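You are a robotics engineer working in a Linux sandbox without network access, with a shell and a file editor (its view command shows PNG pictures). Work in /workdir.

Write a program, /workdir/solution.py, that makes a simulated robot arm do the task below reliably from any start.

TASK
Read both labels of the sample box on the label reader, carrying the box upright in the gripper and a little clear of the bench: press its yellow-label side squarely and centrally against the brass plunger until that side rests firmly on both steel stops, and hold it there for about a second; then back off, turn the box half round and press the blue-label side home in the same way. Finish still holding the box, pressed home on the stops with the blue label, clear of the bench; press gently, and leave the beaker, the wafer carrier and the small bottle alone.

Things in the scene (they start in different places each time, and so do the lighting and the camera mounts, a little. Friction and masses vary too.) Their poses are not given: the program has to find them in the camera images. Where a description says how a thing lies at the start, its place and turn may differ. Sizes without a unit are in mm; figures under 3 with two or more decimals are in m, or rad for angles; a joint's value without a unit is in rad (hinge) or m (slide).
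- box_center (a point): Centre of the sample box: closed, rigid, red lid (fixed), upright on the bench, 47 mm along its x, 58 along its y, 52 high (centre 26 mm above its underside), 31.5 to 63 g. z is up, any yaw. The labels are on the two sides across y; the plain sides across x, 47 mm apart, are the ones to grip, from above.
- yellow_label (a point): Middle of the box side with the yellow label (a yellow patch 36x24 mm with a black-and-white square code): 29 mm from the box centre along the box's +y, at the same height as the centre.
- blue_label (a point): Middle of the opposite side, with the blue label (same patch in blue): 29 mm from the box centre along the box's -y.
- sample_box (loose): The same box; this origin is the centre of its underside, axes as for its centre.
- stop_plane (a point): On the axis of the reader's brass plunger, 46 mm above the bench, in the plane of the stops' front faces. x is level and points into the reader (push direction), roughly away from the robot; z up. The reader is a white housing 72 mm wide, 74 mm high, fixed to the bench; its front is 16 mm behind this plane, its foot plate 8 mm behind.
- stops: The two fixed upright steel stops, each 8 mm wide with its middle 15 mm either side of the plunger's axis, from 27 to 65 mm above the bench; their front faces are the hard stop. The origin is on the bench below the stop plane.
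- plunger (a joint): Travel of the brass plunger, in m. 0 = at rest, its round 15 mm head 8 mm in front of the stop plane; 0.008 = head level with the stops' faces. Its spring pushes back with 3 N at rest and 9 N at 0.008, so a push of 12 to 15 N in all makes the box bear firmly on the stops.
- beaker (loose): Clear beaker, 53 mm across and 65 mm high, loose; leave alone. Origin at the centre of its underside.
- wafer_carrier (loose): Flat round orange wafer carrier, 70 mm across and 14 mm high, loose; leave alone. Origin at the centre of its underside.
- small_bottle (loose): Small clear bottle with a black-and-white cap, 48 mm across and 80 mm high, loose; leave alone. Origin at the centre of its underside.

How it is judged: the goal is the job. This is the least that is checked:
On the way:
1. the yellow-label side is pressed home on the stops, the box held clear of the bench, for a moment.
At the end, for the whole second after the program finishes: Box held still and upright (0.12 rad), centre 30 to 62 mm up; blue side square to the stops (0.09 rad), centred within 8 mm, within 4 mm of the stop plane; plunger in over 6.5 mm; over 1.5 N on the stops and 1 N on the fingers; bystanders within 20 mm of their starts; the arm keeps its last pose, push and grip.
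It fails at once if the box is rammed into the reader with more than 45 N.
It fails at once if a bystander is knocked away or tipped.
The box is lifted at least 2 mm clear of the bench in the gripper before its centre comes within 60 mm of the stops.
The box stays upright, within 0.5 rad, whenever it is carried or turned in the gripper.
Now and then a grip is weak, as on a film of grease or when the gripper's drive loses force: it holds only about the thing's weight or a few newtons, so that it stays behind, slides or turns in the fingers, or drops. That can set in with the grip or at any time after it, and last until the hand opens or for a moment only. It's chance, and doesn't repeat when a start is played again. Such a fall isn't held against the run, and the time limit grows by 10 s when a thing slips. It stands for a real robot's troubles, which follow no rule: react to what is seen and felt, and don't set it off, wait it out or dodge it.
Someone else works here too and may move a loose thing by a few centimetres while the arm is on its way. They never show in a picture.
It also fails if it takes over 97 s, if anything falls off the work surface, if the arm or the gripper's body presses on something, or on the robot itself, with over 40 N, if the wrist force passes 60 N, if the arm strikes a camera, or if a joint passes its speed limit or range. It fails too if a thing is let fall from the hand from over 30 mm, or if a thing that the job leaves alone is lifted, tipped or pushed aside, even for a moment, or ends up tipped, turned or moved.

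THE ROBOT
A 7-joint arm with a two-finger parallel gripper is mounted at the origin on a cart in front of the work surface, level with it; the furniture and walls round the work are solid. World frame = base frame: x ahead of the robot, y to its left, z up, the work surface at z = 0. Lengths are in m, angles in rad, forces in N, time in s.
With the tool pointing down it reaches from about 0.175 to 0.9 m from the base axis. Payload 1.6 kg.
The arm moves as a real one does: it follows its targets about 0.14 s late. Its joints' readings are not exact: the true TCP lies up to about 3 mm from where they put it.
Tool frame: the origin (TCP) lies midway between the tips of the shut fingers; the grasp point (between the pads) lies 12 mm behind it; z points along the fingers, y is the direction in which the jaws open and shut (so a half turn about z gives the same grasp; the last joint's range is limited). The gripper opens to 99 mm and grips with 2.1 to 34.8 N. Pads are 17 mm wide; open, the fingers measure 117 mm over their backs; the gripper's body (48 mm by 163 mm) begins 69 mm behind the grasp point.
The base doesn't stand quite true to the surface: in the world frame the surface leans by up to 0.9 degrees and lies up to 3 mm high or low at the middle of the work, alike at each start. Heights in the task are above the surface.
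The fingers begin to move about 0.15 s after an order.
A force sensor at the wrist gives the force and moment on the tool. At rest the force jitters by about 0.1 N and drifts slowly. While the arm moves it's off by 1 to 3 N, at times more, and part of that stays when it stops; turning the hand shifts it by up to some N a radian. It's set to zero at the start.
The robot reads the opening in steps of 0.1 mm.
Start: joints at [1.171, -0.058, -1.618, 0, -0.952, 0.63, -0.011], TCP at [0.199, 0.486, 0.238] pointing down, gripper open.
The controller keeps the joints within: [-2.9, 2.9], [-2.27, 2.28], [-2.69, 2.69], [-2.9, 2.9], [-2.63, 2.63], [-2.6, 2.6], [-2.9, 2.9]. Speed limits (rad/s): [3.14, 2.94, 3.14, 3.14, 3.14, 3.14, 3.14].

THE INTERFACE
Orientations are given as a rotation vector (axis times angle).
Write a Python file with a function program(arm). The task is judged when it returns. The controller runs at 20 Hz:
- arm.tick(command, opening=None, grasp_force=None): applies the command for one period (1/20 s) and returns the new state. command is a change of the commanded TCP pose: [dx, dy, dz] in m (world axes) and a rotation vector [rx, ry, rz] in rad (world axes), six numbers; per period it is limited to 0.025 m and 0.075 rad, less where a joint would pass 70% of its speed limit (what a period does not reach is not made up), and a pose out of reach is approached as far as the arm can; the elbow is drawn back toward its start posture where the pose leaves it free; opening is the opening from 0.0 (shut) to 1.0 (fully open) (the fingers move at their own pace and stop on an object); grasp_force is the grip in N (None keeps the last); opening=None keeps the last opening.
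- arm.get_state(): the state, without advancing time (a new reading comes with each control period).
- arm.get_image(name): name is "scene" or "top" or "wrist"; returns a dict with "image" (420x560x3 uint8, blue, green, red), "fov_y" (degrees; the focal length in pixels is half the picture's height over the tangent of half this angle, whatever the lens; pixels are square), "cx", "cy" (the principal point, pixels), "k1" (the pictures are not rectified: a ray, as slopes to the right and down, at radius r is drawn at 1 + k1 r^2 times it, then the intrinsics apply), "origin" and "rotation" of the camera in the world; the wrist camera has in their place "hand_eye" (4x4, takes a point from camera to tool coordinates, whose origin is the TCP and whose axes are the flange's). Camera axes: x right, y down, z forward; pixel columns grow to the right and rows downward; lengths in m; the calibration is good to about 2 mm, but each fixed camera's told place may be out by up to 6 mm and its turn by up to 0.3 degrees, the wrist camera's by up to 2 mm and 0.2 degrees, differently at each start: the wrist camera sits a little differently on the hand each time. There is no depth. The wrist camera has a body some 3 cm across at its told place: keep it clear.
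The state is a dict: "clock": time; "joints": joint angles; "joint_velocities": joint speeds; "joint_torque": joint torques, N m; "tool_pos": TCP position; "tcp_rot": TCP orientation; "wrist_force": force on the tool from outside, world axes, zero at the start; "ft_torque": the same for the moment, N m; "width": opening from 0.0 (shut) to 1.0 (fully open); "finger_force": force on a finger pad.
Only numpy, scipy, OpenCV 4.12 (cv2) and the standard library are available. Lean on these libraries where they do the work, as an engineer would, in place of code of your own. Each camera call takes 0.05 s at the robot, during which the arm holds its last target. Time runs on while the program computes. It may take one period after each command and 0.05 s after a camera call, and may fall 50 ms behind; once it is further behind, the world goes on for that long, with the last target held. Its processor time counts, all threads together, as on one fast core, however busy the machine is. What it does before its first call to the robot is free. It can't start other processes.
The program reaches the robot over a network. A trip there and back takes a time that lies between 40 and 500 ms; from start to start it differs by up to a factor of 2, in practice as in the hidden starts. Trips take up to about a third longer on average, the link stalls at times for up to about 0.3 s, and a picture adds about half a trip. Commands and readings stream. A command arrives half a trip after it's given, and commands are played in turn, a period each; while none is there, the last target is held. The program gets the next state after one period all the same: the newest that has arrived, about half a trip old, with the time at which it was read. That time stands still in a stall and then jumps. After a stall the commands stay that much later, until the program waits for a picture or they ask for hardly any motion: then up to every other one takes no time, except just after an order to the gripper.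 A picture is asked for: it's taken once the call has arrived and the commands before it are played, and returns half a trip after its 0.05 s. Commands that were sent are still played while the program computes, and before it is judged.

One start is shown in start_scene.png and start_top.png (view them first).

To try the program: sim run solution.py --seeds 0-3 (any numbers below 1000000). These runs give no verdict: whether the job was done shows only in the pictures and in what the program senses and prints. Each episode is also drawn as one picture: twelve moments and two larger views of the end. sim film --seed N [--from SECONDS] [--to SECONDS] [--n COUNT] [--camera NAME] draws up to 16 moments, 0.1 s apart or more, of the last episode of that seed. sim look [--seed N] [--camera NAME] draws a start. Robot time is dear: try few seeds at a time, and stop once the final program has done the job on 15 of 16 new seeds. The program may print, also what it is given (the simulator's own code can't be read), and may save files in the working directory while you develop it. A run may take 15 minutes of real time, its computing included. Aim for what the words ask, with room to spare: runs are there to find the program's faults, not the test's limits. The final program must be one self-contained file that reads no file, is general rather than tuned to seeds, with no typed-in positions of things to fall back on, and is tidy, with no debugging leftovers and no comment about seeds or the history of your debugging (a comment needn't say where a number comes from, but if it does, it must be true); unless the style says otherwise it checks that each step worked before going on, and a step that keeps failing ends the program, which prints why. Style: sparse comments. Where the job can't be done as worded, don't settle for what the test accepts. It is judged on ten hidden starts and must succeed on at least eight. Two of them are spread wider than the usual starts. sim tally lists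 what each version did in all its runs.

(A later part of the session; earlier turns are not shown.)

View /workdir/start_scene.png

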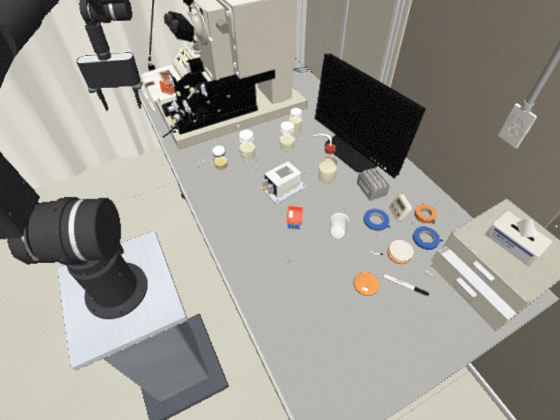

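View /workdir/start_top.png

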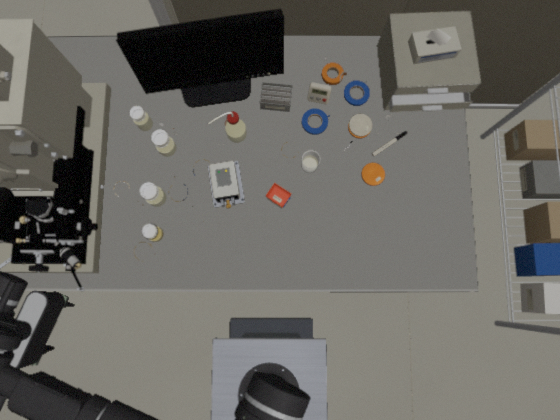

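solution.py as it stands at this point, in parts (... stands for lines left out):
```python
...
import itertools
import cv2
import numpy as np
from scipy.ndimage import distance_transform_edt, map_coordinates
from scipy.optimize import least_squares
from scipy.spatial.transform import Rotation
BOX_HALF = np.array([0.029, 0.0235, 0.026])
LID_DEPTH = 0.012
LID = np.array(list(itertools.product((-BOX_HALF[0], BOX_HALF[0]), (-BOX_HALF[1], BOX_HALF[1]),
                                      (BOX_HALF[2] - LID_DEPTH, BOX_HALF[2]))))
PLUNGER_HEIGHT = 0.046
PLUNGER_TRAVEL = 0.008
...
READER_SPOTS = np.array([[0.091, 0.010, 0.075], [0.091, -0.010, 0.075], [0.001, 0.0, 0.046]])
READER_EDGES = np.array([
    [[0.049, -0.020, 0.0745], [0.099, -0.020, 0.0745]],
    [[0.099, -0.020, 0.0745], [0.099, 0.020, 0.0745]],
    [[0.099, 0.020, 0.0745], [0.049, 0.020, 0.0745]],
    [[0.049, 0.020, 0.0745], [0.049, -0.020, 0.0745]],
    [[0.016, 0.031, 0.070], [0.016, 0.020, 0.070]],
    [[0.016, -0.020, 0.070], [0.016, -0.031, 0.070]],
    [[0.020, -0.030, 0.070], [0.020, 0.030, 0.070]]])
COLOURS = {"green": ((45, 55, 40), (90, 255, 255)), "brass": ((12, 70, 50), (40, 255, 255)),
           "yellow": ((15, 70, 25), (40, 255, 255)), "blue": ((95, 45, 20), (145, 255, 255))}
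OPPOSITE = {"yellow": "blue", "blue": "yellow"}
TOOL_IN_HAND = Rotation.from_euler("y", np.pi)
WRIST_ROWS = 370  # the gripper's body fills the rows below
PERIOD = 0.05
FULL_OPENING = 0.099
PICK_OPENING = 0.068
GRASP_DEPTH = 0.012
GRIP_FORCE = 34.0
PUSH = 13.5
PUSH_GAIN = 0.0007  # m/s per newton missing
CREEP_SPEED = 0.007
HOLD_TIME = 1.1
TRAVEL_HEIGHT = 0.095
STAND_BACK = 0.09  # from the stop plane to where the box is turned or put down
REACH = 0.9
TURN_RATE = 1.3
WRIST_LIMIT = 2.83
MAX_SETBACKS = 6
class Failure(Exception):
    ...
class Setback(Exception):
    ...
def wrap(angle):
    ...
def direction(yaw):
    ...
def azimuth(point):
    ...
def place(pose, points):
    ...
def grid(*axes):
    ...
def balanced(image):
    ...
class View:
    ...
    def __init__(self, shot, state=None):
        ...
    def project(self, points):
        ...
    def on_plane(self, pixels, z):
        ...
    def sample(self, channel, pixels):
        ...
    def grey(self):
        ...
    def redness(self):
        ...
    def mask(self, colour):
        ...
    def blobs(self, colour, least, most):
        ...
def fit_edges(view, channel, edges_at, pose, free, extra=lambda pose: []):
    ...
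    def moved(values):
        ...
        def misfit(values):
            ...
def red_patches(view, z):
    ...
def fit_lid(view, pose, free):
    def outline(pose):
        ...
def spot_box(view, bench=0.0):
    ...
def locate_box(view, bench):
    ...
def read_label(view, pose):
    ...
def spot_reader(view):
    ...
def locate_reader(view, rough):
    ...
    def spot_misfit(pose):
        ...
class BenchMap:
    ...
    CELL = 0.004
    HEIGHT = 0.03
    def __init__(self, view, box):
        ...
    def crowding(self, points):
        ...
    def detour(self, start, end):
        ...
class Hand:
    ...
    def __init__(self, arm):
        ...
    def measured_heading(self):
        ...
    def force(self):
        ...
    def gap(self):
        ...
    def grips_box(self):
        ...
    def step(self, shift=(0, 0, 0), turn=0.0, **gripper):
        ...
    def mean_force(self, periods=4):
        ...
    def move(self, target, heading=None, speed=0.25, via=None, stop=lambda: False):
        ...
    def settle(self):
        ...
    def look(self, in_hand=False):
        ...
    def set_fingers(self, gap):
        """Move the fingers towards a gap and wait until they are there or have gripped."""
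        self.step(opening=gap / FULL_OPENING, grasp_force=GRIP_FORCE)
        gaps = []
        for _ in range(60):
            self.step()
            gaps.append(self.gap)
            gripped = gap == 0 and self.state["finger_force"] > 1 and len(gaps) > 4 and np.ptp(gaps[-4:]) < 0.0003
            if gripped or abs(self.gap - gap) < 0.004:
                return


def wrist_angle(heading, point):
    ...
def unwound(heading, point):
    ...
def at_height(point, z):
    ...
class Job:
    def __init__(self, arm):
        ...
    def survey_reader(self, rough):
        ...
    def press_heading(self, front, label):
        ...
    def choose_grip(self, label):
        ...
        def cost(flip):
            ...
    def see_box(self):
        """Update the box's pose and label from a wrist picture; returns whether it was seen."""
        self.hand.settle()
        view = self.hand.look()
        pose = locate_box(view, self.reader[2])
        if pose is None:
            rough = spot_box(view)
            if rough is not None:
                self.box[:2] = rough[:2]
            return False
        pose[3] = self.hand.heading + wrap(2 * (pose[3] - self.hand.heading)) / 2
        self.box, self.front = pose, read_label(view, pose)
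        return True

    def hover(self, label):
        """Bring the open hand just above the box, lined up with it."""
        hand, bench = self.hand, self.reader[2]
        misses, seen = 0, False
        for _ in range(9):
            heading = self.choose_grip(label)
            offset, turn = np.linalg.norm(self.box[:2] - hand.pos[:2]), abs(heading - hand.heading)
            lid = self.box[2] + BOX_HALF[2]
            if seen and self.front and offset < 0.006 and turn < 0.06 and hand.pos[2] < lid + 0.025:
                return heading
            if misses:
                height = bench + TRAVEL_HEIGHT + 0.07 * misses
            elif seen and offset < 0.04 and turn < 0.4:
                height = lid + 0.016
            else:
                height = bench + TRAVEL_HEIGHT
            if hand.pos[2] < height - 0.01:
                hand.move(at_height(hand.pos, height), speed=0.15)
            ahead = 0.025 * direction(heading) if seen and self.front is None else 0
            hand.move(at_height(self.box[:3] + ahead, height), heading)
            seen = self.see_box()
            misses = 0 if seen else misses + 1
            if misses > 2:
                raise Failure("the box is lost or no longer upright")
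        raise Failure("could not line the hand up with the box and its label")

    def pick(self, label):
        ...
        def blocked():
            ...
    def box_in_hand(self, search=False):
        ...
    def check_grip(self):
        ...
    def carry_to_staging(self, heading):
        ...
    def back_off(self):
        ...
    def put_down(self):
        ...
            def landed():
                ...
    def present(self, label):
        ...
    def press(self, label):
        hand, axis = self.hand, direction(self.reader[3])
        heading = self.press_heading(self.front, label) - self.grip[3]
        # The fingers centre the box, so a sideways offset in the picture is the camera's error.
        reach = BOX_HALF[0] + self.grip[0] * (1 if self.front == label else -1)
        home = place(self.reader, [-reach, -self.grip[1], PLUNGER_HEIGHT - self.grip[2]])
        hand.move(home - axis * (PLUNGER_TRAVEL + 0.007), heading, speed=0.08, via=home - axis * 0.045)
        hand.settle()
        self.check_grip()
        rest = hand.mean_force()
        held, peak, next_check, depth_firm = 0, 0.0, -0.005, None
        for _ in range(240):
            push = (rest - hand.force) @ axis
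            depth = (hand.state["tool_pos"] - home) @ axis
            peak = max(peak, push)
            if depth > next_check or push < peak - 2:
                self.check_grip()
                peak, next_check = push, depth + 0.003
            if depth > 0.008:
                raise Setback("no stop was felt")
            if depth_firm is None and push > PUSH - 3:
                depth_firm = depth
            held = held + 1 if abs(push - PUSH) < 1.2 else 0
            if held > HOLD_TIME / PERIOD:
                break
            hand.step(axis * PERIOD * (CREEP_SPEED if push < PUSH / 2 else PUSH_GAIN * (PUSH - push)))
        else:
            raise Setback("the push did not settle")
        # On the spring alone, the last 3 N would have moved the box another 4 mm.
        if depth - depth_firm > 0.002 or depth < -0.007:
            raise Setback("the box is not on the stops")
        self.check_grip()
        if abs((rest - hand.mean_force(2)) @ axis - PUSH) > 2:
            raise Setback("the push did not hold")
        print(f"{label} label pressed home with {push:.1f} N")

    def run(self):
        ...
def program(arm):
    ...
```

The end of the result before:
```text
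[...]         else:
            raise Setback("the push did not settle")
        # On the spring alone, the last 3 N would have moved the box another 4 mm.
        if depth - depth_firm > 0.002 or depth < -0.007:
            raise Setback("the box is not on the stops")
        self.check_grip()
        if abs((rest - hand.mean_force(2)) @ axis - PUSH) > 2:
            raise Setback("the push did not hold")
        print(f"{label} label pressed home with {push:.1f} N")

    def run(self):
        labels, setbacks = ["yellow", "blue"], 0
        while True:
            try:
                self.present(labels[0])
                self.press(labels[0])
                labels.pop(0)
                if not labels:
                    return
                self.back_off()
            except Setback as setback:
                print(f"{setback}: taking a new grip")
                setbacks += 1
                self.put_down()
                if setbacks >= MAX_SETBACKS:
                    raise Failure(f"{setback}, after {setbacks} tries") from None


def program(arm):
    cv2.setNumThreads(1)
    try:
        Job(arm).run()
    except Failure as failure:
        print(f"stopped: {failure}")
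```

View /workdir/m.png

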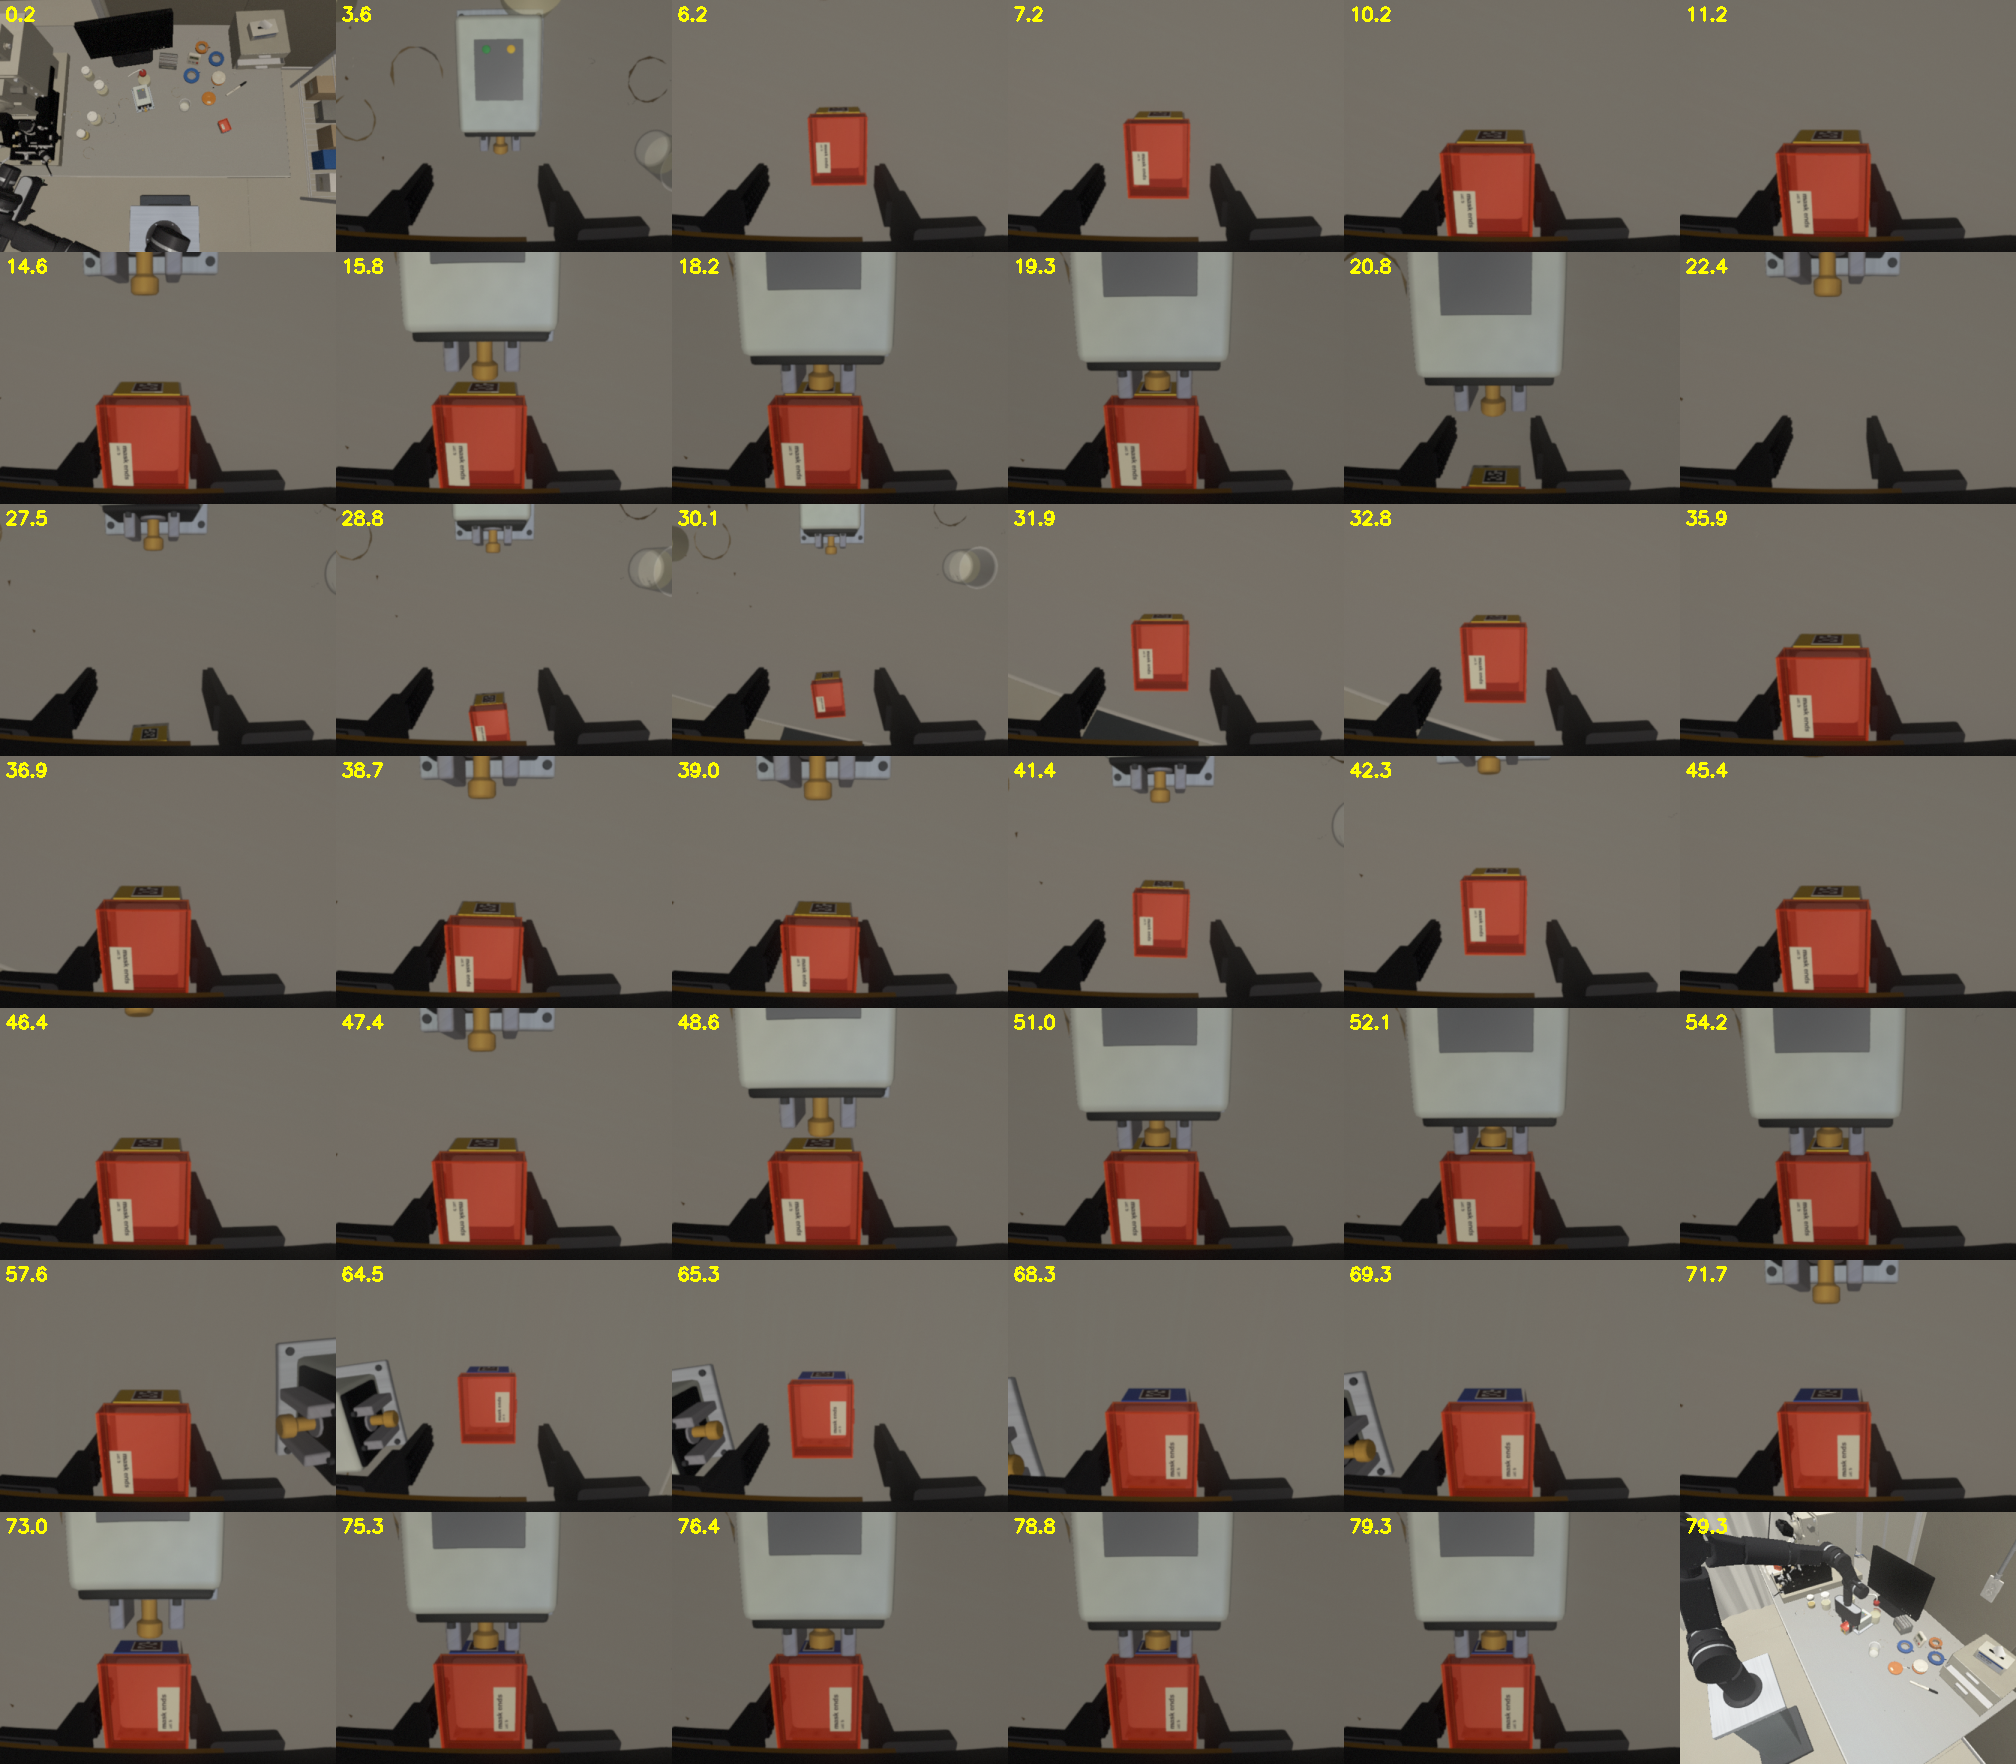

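```bash
cd /workdir; python3 - <<'E'
s=open('solution.py').read()
def rep(a,b):
    global s
    assert s.count(a)==1,a
    s=s.replace(a,b)
rep('''            if rough is not None:
                self.box[:2] = rough[:2]
''','''            # A box let go at the reader is thrown back along the plunger's axis.
            self.box[:2] = self.box[:2] - 0.04 * direction(self.reader[3])[:2] if rough is None else rough[:2]
''')
rep('if misses > 2:','if misses > 3:')
rep('for _ in range(9):','for _ in range(10):')
rep('''self.state["finger_force"] > 1 and''','''self.state["finger_force"] > 0.1 and''')
rep('''            if gripped or abs(self.gap - gap) < 0.004:
                return
''','''            if gripped or abs(self.gap - gap) < 0.004:
                return
        if gap > 0:
            raise Failure("the fingers do not open")
''')
rep('''        # The fingers centre the box, so a sideways offset in the picture is the camera's error.
        reach = BOX_HALF[0] + self.grip[0] * (1 if self.front == label else -1)
''','''        reach = BOX_HALF[0] + self.grip[0] * (1 if self.front == label else -1)
        # The fingers centre the box, so a sideways offset in the picture is the camera's error.
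''')
rep('''        print(f"{label} label pressed home with {push:.1f} N")''','''        print(f"{label} label pressed home with {push:.1f} N, {abs(depth) * 1000:.1f} mm from where the stops were seen")''')
open('solution.py','w').write(s)
E
sed -n '1,70p' solution.py; sim run solution.py --seeds 100-107
```

```text
"""Press the sample box's yellow label, then its blue label, home on the label reader.

A pose is (x, y, z, yaw, pitch). The hand's heading is the side its camera is on, and the
hand frame has its origin at the TCP, x along the heading and z up. The box frame has its
origin at the box centre and x towards a label; the reader frame lies on the bench below
the stop plane, x pointing into the reader.
"""
import itertools

import cv2
import numpy as np
from scipy.ndimage import distance_transform_edt, map_coordinates
from scipy.optimize import least_squares
from scipy.spatial.transform import Rotation

BOX_HALF = np.array([0.029, 0.0235, 0.026])
LID_DEPTH = 0.012
LID = np.array(list(itertools.product((-BOX_HALF[0], BOX_HALF[0]), (-BOX_HALF[1], BOX_HALF[1]),
                                      (BOX_HALF[2] - LID_DEPTH, BOX_HALF[2]))))
PLUNGER_HEIGHT = 0.046
PLUNGER_TRAVEL = 0.008

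# Reader markings: green lamp, yellow lamp, middle of the visible brass; then edges that
# are dark on their left: the grey panel and the top of the black front plate.
READER_SPOTS = np.array([[0.091, 0.010, 0.075], [0.091, -0.010, 0.075], [0.001, 0.0, 0.046]])
READER_EDGES = np.array([
    [[0.049, -0.020, 0.0745], [0.099, -0.020, 0.0745]],
    [[0.099, -0.020, 0.0745], [0.099, 0.020, 0.0745]],
    [[0.099, 0.020, 0.0745], [0.049, 0.020, 0.0745]],
    [[0.049, 0.020, 0.0745], [0.049, -0.020, 0.0745]],
    [[0.016, 0.031, 0.070], [0.016, 0.020, 0.070]],
    [[0.016, -0.020, 0.070], [0.016, -0.031, 0.070]],
    [[0.020, -0.030, 0.070], [0.020, 0.030, 0.070]]])

COLOURS = {"green": ((45, 55, 40), (90, 255, 255)), "brass": ((12, 70, 50), (40, 255, 255)),
           "yellow": ((15, 70, 25), (40, 255, 255)), "blue": ((95, 45, 20), (145, 255, 255))}
OPPOSITE = {"yellow": "blue", "blue": "yellow"}
TOOL_IN_HAND = Rotation.from_euler("y", np.pi)
WRIST_ROWS = 370  # the gripper's body fills the rows below

PERIOD = 0.05
FULL_OPENING = 0.099
PICK_OPENING = 0.068
GRASP_DEPTH = 0.012
GRIP_FORCE = 34.0
PUSH = 13.5
PUSH_GAIN = 0.0007  # m/s per newton missing
CREEP_SPEED = 0.007
HOLD_TIME = 1.1
TRAVEL_HEIGHT = 0.095
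STAND_BACK = 0.09  # from the stop plane to where the box is turned or put down
REACH = 0.9
TURN_RATE = 1.3
WRIST_LIMIT = 2.83
MAX_SETBACKS = 6


class Failure(Exception):
    """The job cannot go on."""


class Setback(Exception):
    """A step went wrong and can be tried again with a new grip."""


def wrap(angle):
    return (angle + np.pi) % (2 * np.pi) - np.pi


def direction(yaw):
seed 100: ran (34.17 s)
  peaks (forces smoothed over 0.04 s; joint_speed as a share of its limit): {'wrist_N': 13.92, 'joint_speed': 0.41}
  printed:
    yellow label pressed home with 13.2 N, 1.8 mm from where the stops were seen
    blue label pressed home with 13.3 N, 0.6 mm from where the stops were seen
seed 101: ran (64.21 s)
  peaks (forces smoothed over 0.04 s; joint_speed as a share of its limit): {'wrist_N': 13.58, 'joint_speed': 0.46}
  printed:
    the box slipped in the fingers: taking a new grip
    yellow label pressed home with 13.1 N, 1.9 mm from where the stops were seen
    the wrist can't turn the blue label to the reader: regripping
    blue label pressed home with 13.3 N, 1.7 mm from where the stops were seen
seed 102: ran (41.08 s)
  peaks (forces smoothed over 0.04 s; joint_speed as a share of its limit): {'wrist_N': 13.55, 'joint_speed': 0.41}; upsets: ['sample_box was moved 26 mm at 3.9 s']
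  printed:
    the grip lost its force: taking a new grip
    yellow label pressed home with 13.6 N, 1.6 mm from where the stops were seen
    blue label pressed home with 13.3 N, 3.8 mm from where the stops were seen
seed 103: ran (32.84 s)
  peaks (forces smoothed over 0.04 s; joint_speed as a share of its limit): {'wrist_N': 13.83, 'joint_speed': 0.41}; upsets: ['sample_box was moved 18 mm at 3.4 s']
  printed:
    yellow label pressed home with 13.3 N, 2.5 mm from where the stops were seen
    blue label pressed home with 13.4 N, 0.3 mm from where the stops were seen
seed 104: ran (35.12 s)
  peaks (forces smoothed over 0.04 s; joint_speed as a share of its limit): {'wrist_N': 13.62, 'joint_speed': 0.41}
  printed:
    yellow label pressed home with 13.3 N, 1.6 mm from where the stops were seen
    blue label pressed home with 13.4 N, 0.2 mm from where the stops were seen
seed 105: ran (46.21 s)
  peaks (forces smoothed over 0.04 s; joint_speed as a share of its limit): {'wrist_N': 13.96, 'joint_speed': 0.42}; upsets: ['sample_box was moved 29 mm at 4.3 s']
  printed:
    yellow label pressed home with 13.3 N, 2.7 mm from where the stops were seen
    the wrist can't turn the blue label to the reader: regripping
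    blue label pressed home with 13.3 N, 1.9 mm from where the stops were seen
seed 106: ran (63.34 s)
  peaks (forces smoothed over 0.04 s; joint_speed as a share of its limit): {'wrist_N': 13.75, 'joint_speed': 0.41}
  printed:
    yellow label pressed home with 13.4 N, 1.8 mm from where the stops were seen
    the wrist can't turn the blue label to the reader: regripping
    the box slipped in the fingers: taking a new grip
    blue label pressed home with 13.0 N, 0.9 mm from where the stops were seen
seed 107: ran (47.78 s)
  peaks (forces smoothed over 0.04 s; joint_speed as a share of its limit): {'wrist_N': 13.98, 'joint_speed': 0.41}
  printed:
    yellow label pressed home with 13.4 N, 1.8 mm from where the stops were seen
    the wrist can't turn the blue label to the reader: regripping
    blue label pressed home with 13.5 N, 1.6 mm from where the stops were seen
seed 100 drawn, picture: /workdir/pics/film_26_100.png
seed 101 drawn, picture: /workdir/pics/film_26_101.png
seed 102 drawn, picture: /workdir/pics/film_26_102.png
seed 103 drawn, picture: /workdir/pics/film_26_103.png
seed 104 drawn, picture: /workdir/pics/film_26_104.png
seed 105 drawn, picture: /workdir/pics/film_26_105.png
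seed 106 drawn, picture: /workdir/pics/film_26_106.png
seed 107 drawn, picture: /workdir/pics/film_26_107.png
8 run
```

```bash
cd /workdir; cat > ends.py <<'E'
import sys,glob,cv2,numpy as np
ims=[]
for s in range(int(sys.argv[1]),int(sys.argv[2])+1):
    im=cv2.imread(sorted(glob.glob(f'pics/film_*_{s}.png'))[-1])[675:]
    a=np.hstack([im[130:420,130:420],im[20:310,680:1080]]); cv2.putText(a,str(s),(5,25),0,.8,(0,255,255),2); ims.append(a)
cv2.imwrite('m.png',np.vstack([np.hstack(ims[i:i+2]) for i in range(0,len(ims),2)]))
E
python3 ends.py 100 107; sim film --seed 101 --from 10 --to 25 --n 16 --camera wrist; sim film --seed 106 --from 34 --to 49 --n 16 --camera wrist
```

View /workdir/m.png

```text
picture: /workdir/pics/part_0_101.png
picture: /workdir/pics/part_1_106.png
```

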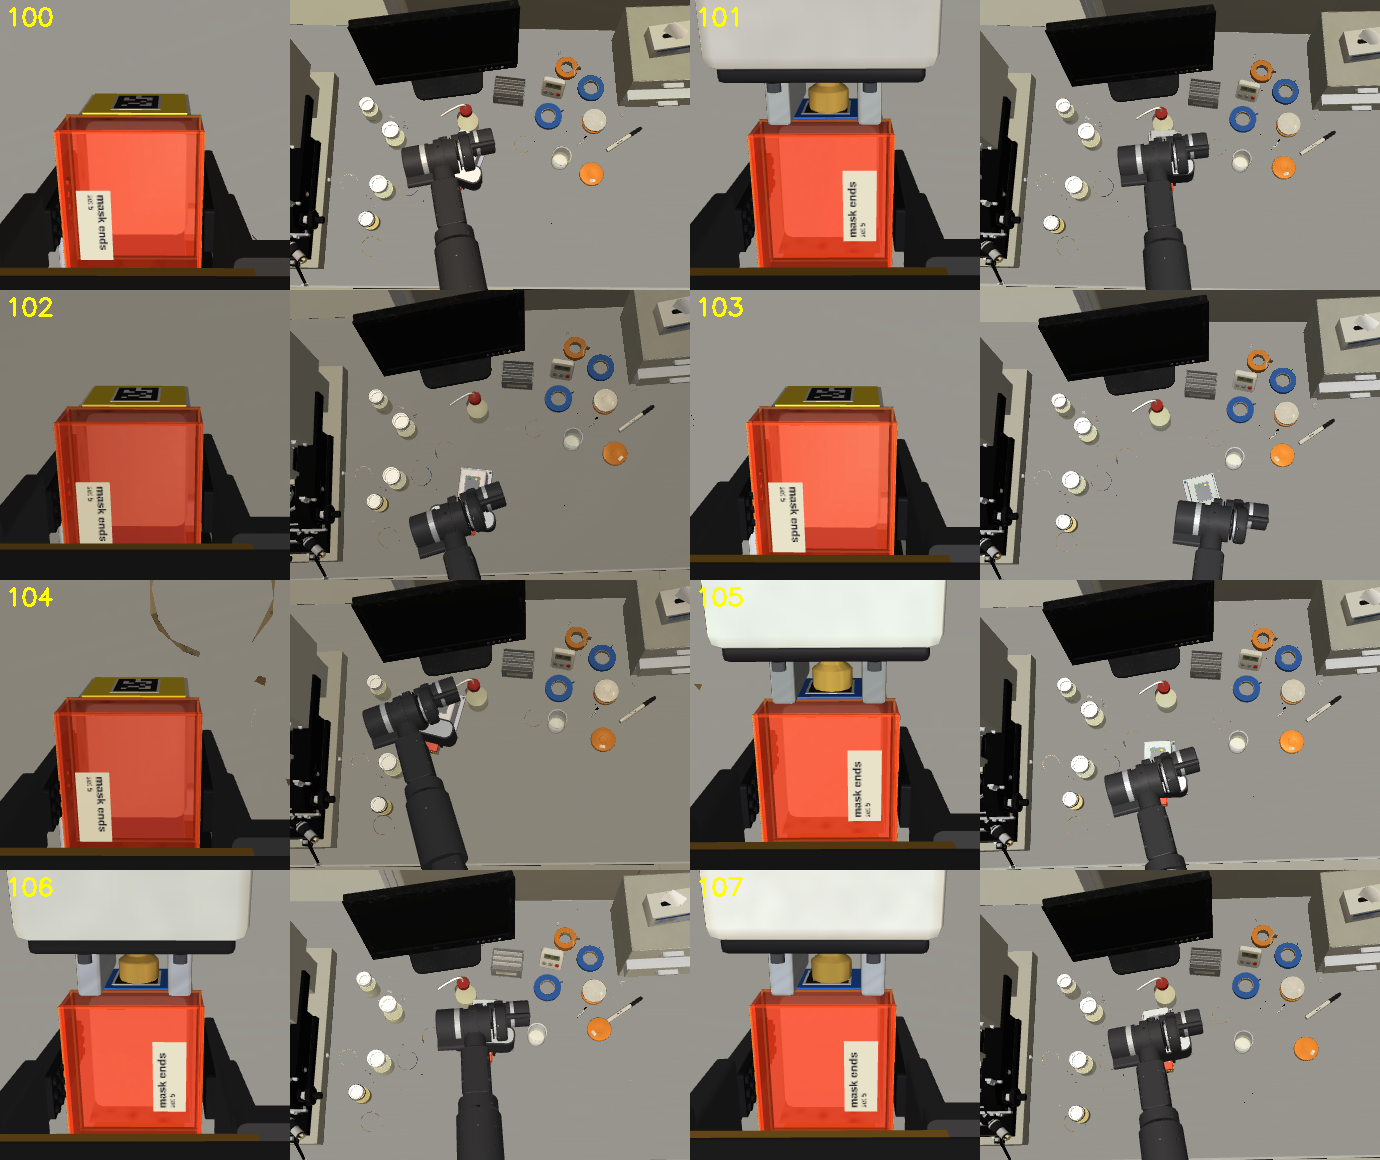

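View /workdir/pics/part_0_101.png

View /workdir/pics/part_1_106.png

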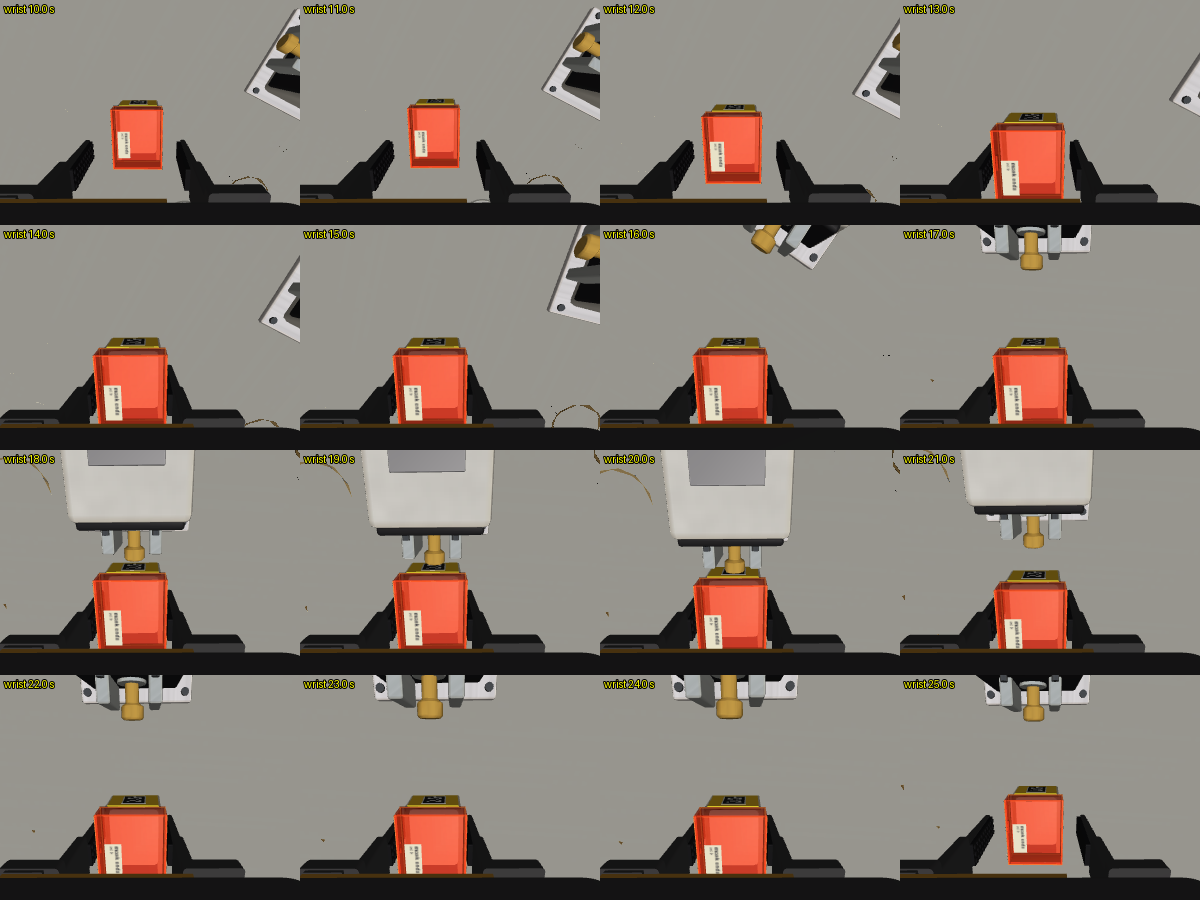

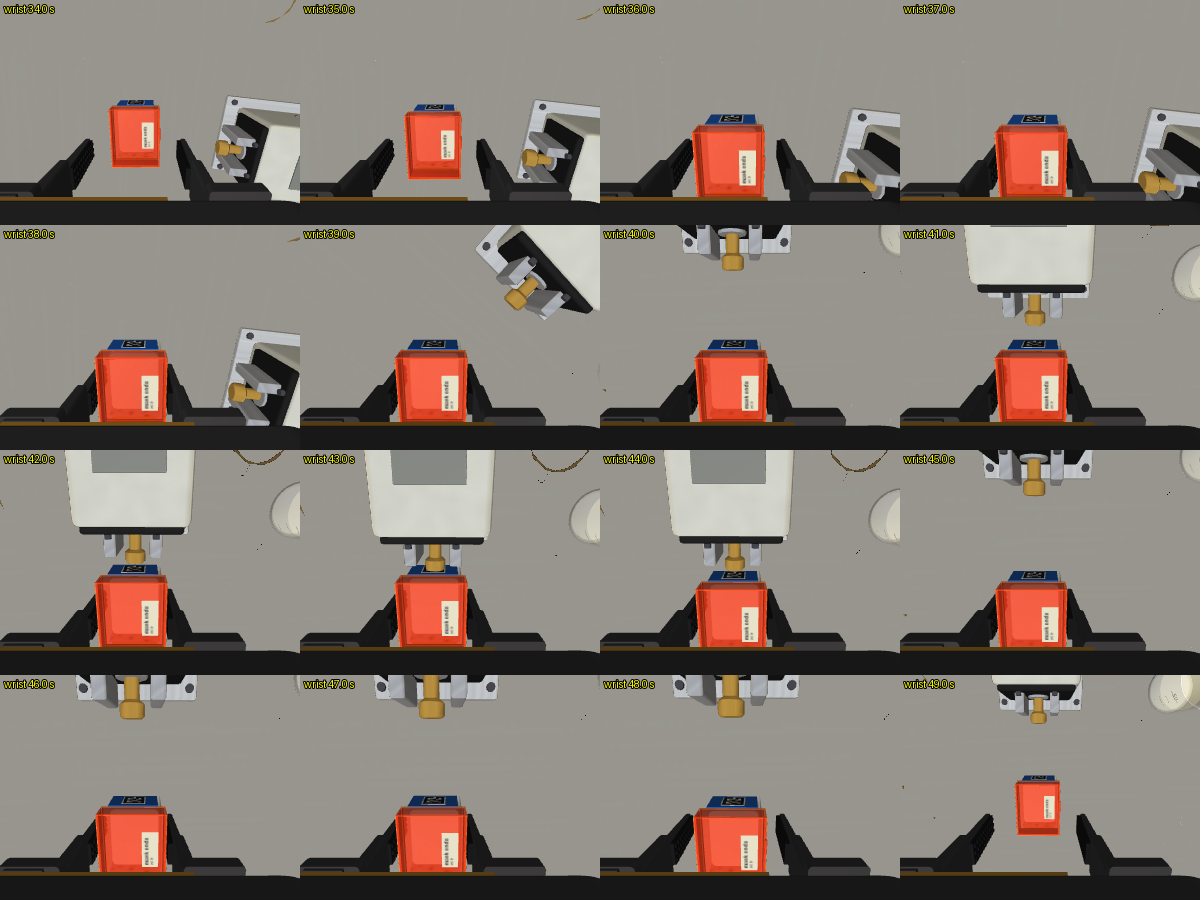

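```bash
cd /workdir; sim run solution.py --seeds 108-115 | grep -v drawn; python3 ends.py 108 115; sim tally | tail -15
```

View /workdir/m.png

```text
seed 108: ran (34.46 s)
  peaks (forces smoothed over 0.04 s; joint_speed as a share of its limit): {'wrist_N': 13.67, 'joint_speed': 0.49}; upsets: ['sample_box was moved 27 mm at 4.4 s']
  printed:
    yellow label pressed home with 13.4 N, 0.2 mm from where the stops were seen
    blue label pressed home with 13.4 N, 1.7 mm from where the stops were seen
seed 109: ran (34.39 s)
  peaks (forces smoothed over 0.04 s; joint_speed as a share of its limit): {'wrist_N': 13.56, 'joint_speed': 0.41}
  printed:
    yellow label pressed home with 13.2 N, 3.7 mm from where the stops were seen
    blue label pressed home with 13.3 N, 1.5 mm from where the stops were seen
seed 110: ran (46.58 s)
  peaks (forces smoothed over 0.04 s; joint_speed as a share of its limit): {'wrist_N': 13.6, 'joint_speed': 0.41}
  printed:
    yellow label pressed home with 13.3 N, 1.9 mm from where the stops were seen
    the wrist can't turn the blue label to the reader: regripping
    blue label pressed home with 13.4 N, 1.2 mm from where the stops were seen
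seed 111: ran (59.93 s)
  peaks (forces smoothed over 0.04 s; joint_speed as a share of its limit): {'wrist_N': 13.64, 'joint_speed': 0.41}
  printed:
    the wrist can't turn the yellow label to the reader: regripping
    yellow label pressed home with 13.3 N, 2.3 mm from where the stops were seen
    the wrist can't turn the blue label to the reader: regripping
    blue label pressed home with 13.3 N, 1.1 mm from where the stops were seen
seed 112: ran (34.48 s)
  peaks (forces smoothed over 0.04 s; joint_speed as a share of its limit): {'wrist_N': 13.7, 'joint_speed': 0.41}
  printed:
    yellow label pressed home with 13.4 N, 2.9 mm from where the stops were seen
    blue label pressed home with 13.4 N, 0.9 mm from where the stops were seen
seed 113: ran (58.45 s)
  peaks (forces smoothed over 0.04 s; joint_speed as a share of its limit): {'wrist_N': 13.53, 'joint_speed': 0.45}
  printed:
    the wrist can't turn the yellow label to the reader: regripping
    yellow label pressed home with 13.4 N, 2.7 mm from where the stops were seen
    the wrist can't turn the blue label to the reader: regripping
    blue label pressed home with 13.3 N, 1.6 mm from where the stops were seen
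seed 114: ran (47.53 s)
  peaks (forces smoothed over 0.04 s; joint_speed as a share of its limit): {'wrist_N': 13.93, 'joint_speed': 0.49}
  printed:
    yellow label pressed home with 13.2 N, 2.9 mm from where the stops were seen
    the wrist can't turn the blue label to the reader: regripping
    blue label pressed home with 13.3 N, 1.9 mm from where the stops were seen
seed 115: ran (52.49 s)
  peaks (forces smoothed over 0.04 s; joint_speed as a share of its limit): {'wrist_N': 13.68, 'joint_speed': 0.42}
  printed:
    yellow label pressed home with 13.3 N, 2.4 mm from where the stops were seen
    the wrist can't turn the blue label to the reader: regripping
    blue label pressed home with 13.4 N, 1.6 mm from where the stops were seen
8 run
version 1, probe0.py: 1 runs, on seeds 0; peak wrist force 0 N, highest fall 0 mm, largest shift of a thing to be left alone 0 mm
version 2, probe1.py: 1 runs, on seeds 0; peak wrist force 1 N, highest fall 0 mm, largest shift of a thing to be left alone 0 mm
version 3, dev.py: 1 runs, on seeds 0; peak wrist force 14 N, highest fall 0 mm, largest shift of a thing to be left alone 0 mm
version 4, dev.py: 4 runs, on seeds 1-4; peak wrist force 16 N, highest fall 0 mm, largest shift of a thing to be left alone 0 mm
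version 5, dev.py: 6 runs, on seeds 6-11; peak wrist force 19 N, highest fall 0 mm, largest shift of a thing to be left alone 0 mm
version 6, fa.py: 1 runs, on seeds 9; peak wrist force 14 N, highest fall 0 mm, largest shift of a thing to be left alone 0 mm
version 7, fb.py: 1 runs, on seeds 12; peak wrist force 14 N, highest fall 7 mm, largest shift of a thing to be left alone 0 mm
version 8, fc.py: 1 runs, on seeds 13; peak wrist force 14 N, highest fall 0 mm, largest shift of a thing to be left alone 0 mm
version 9, fc.py: 2 runs, on seeds 14-15; peak wrist force 14 N, highest fall 11 mm, largest shift of a thing to be left alone 0 mm
version 10, solution.py as it stands: 16 runs, on seeds 100-115; peak wrist force 14 N, highest fall 0 mm, largest shift of a thing to be left alone 0 mm
```

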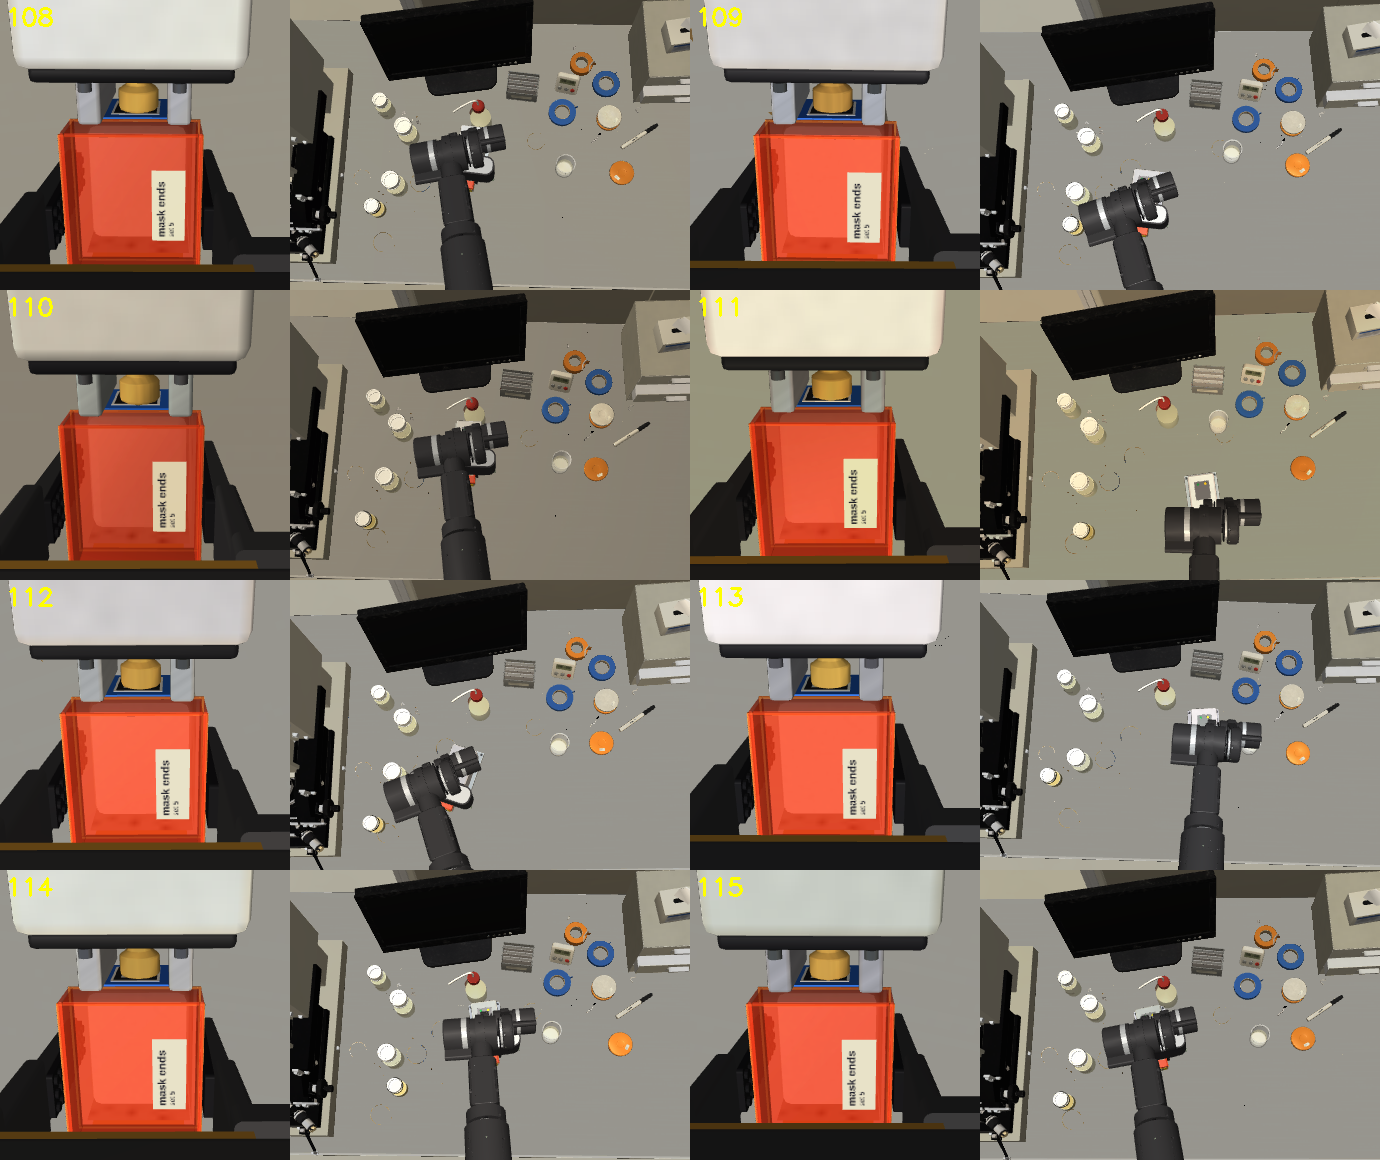

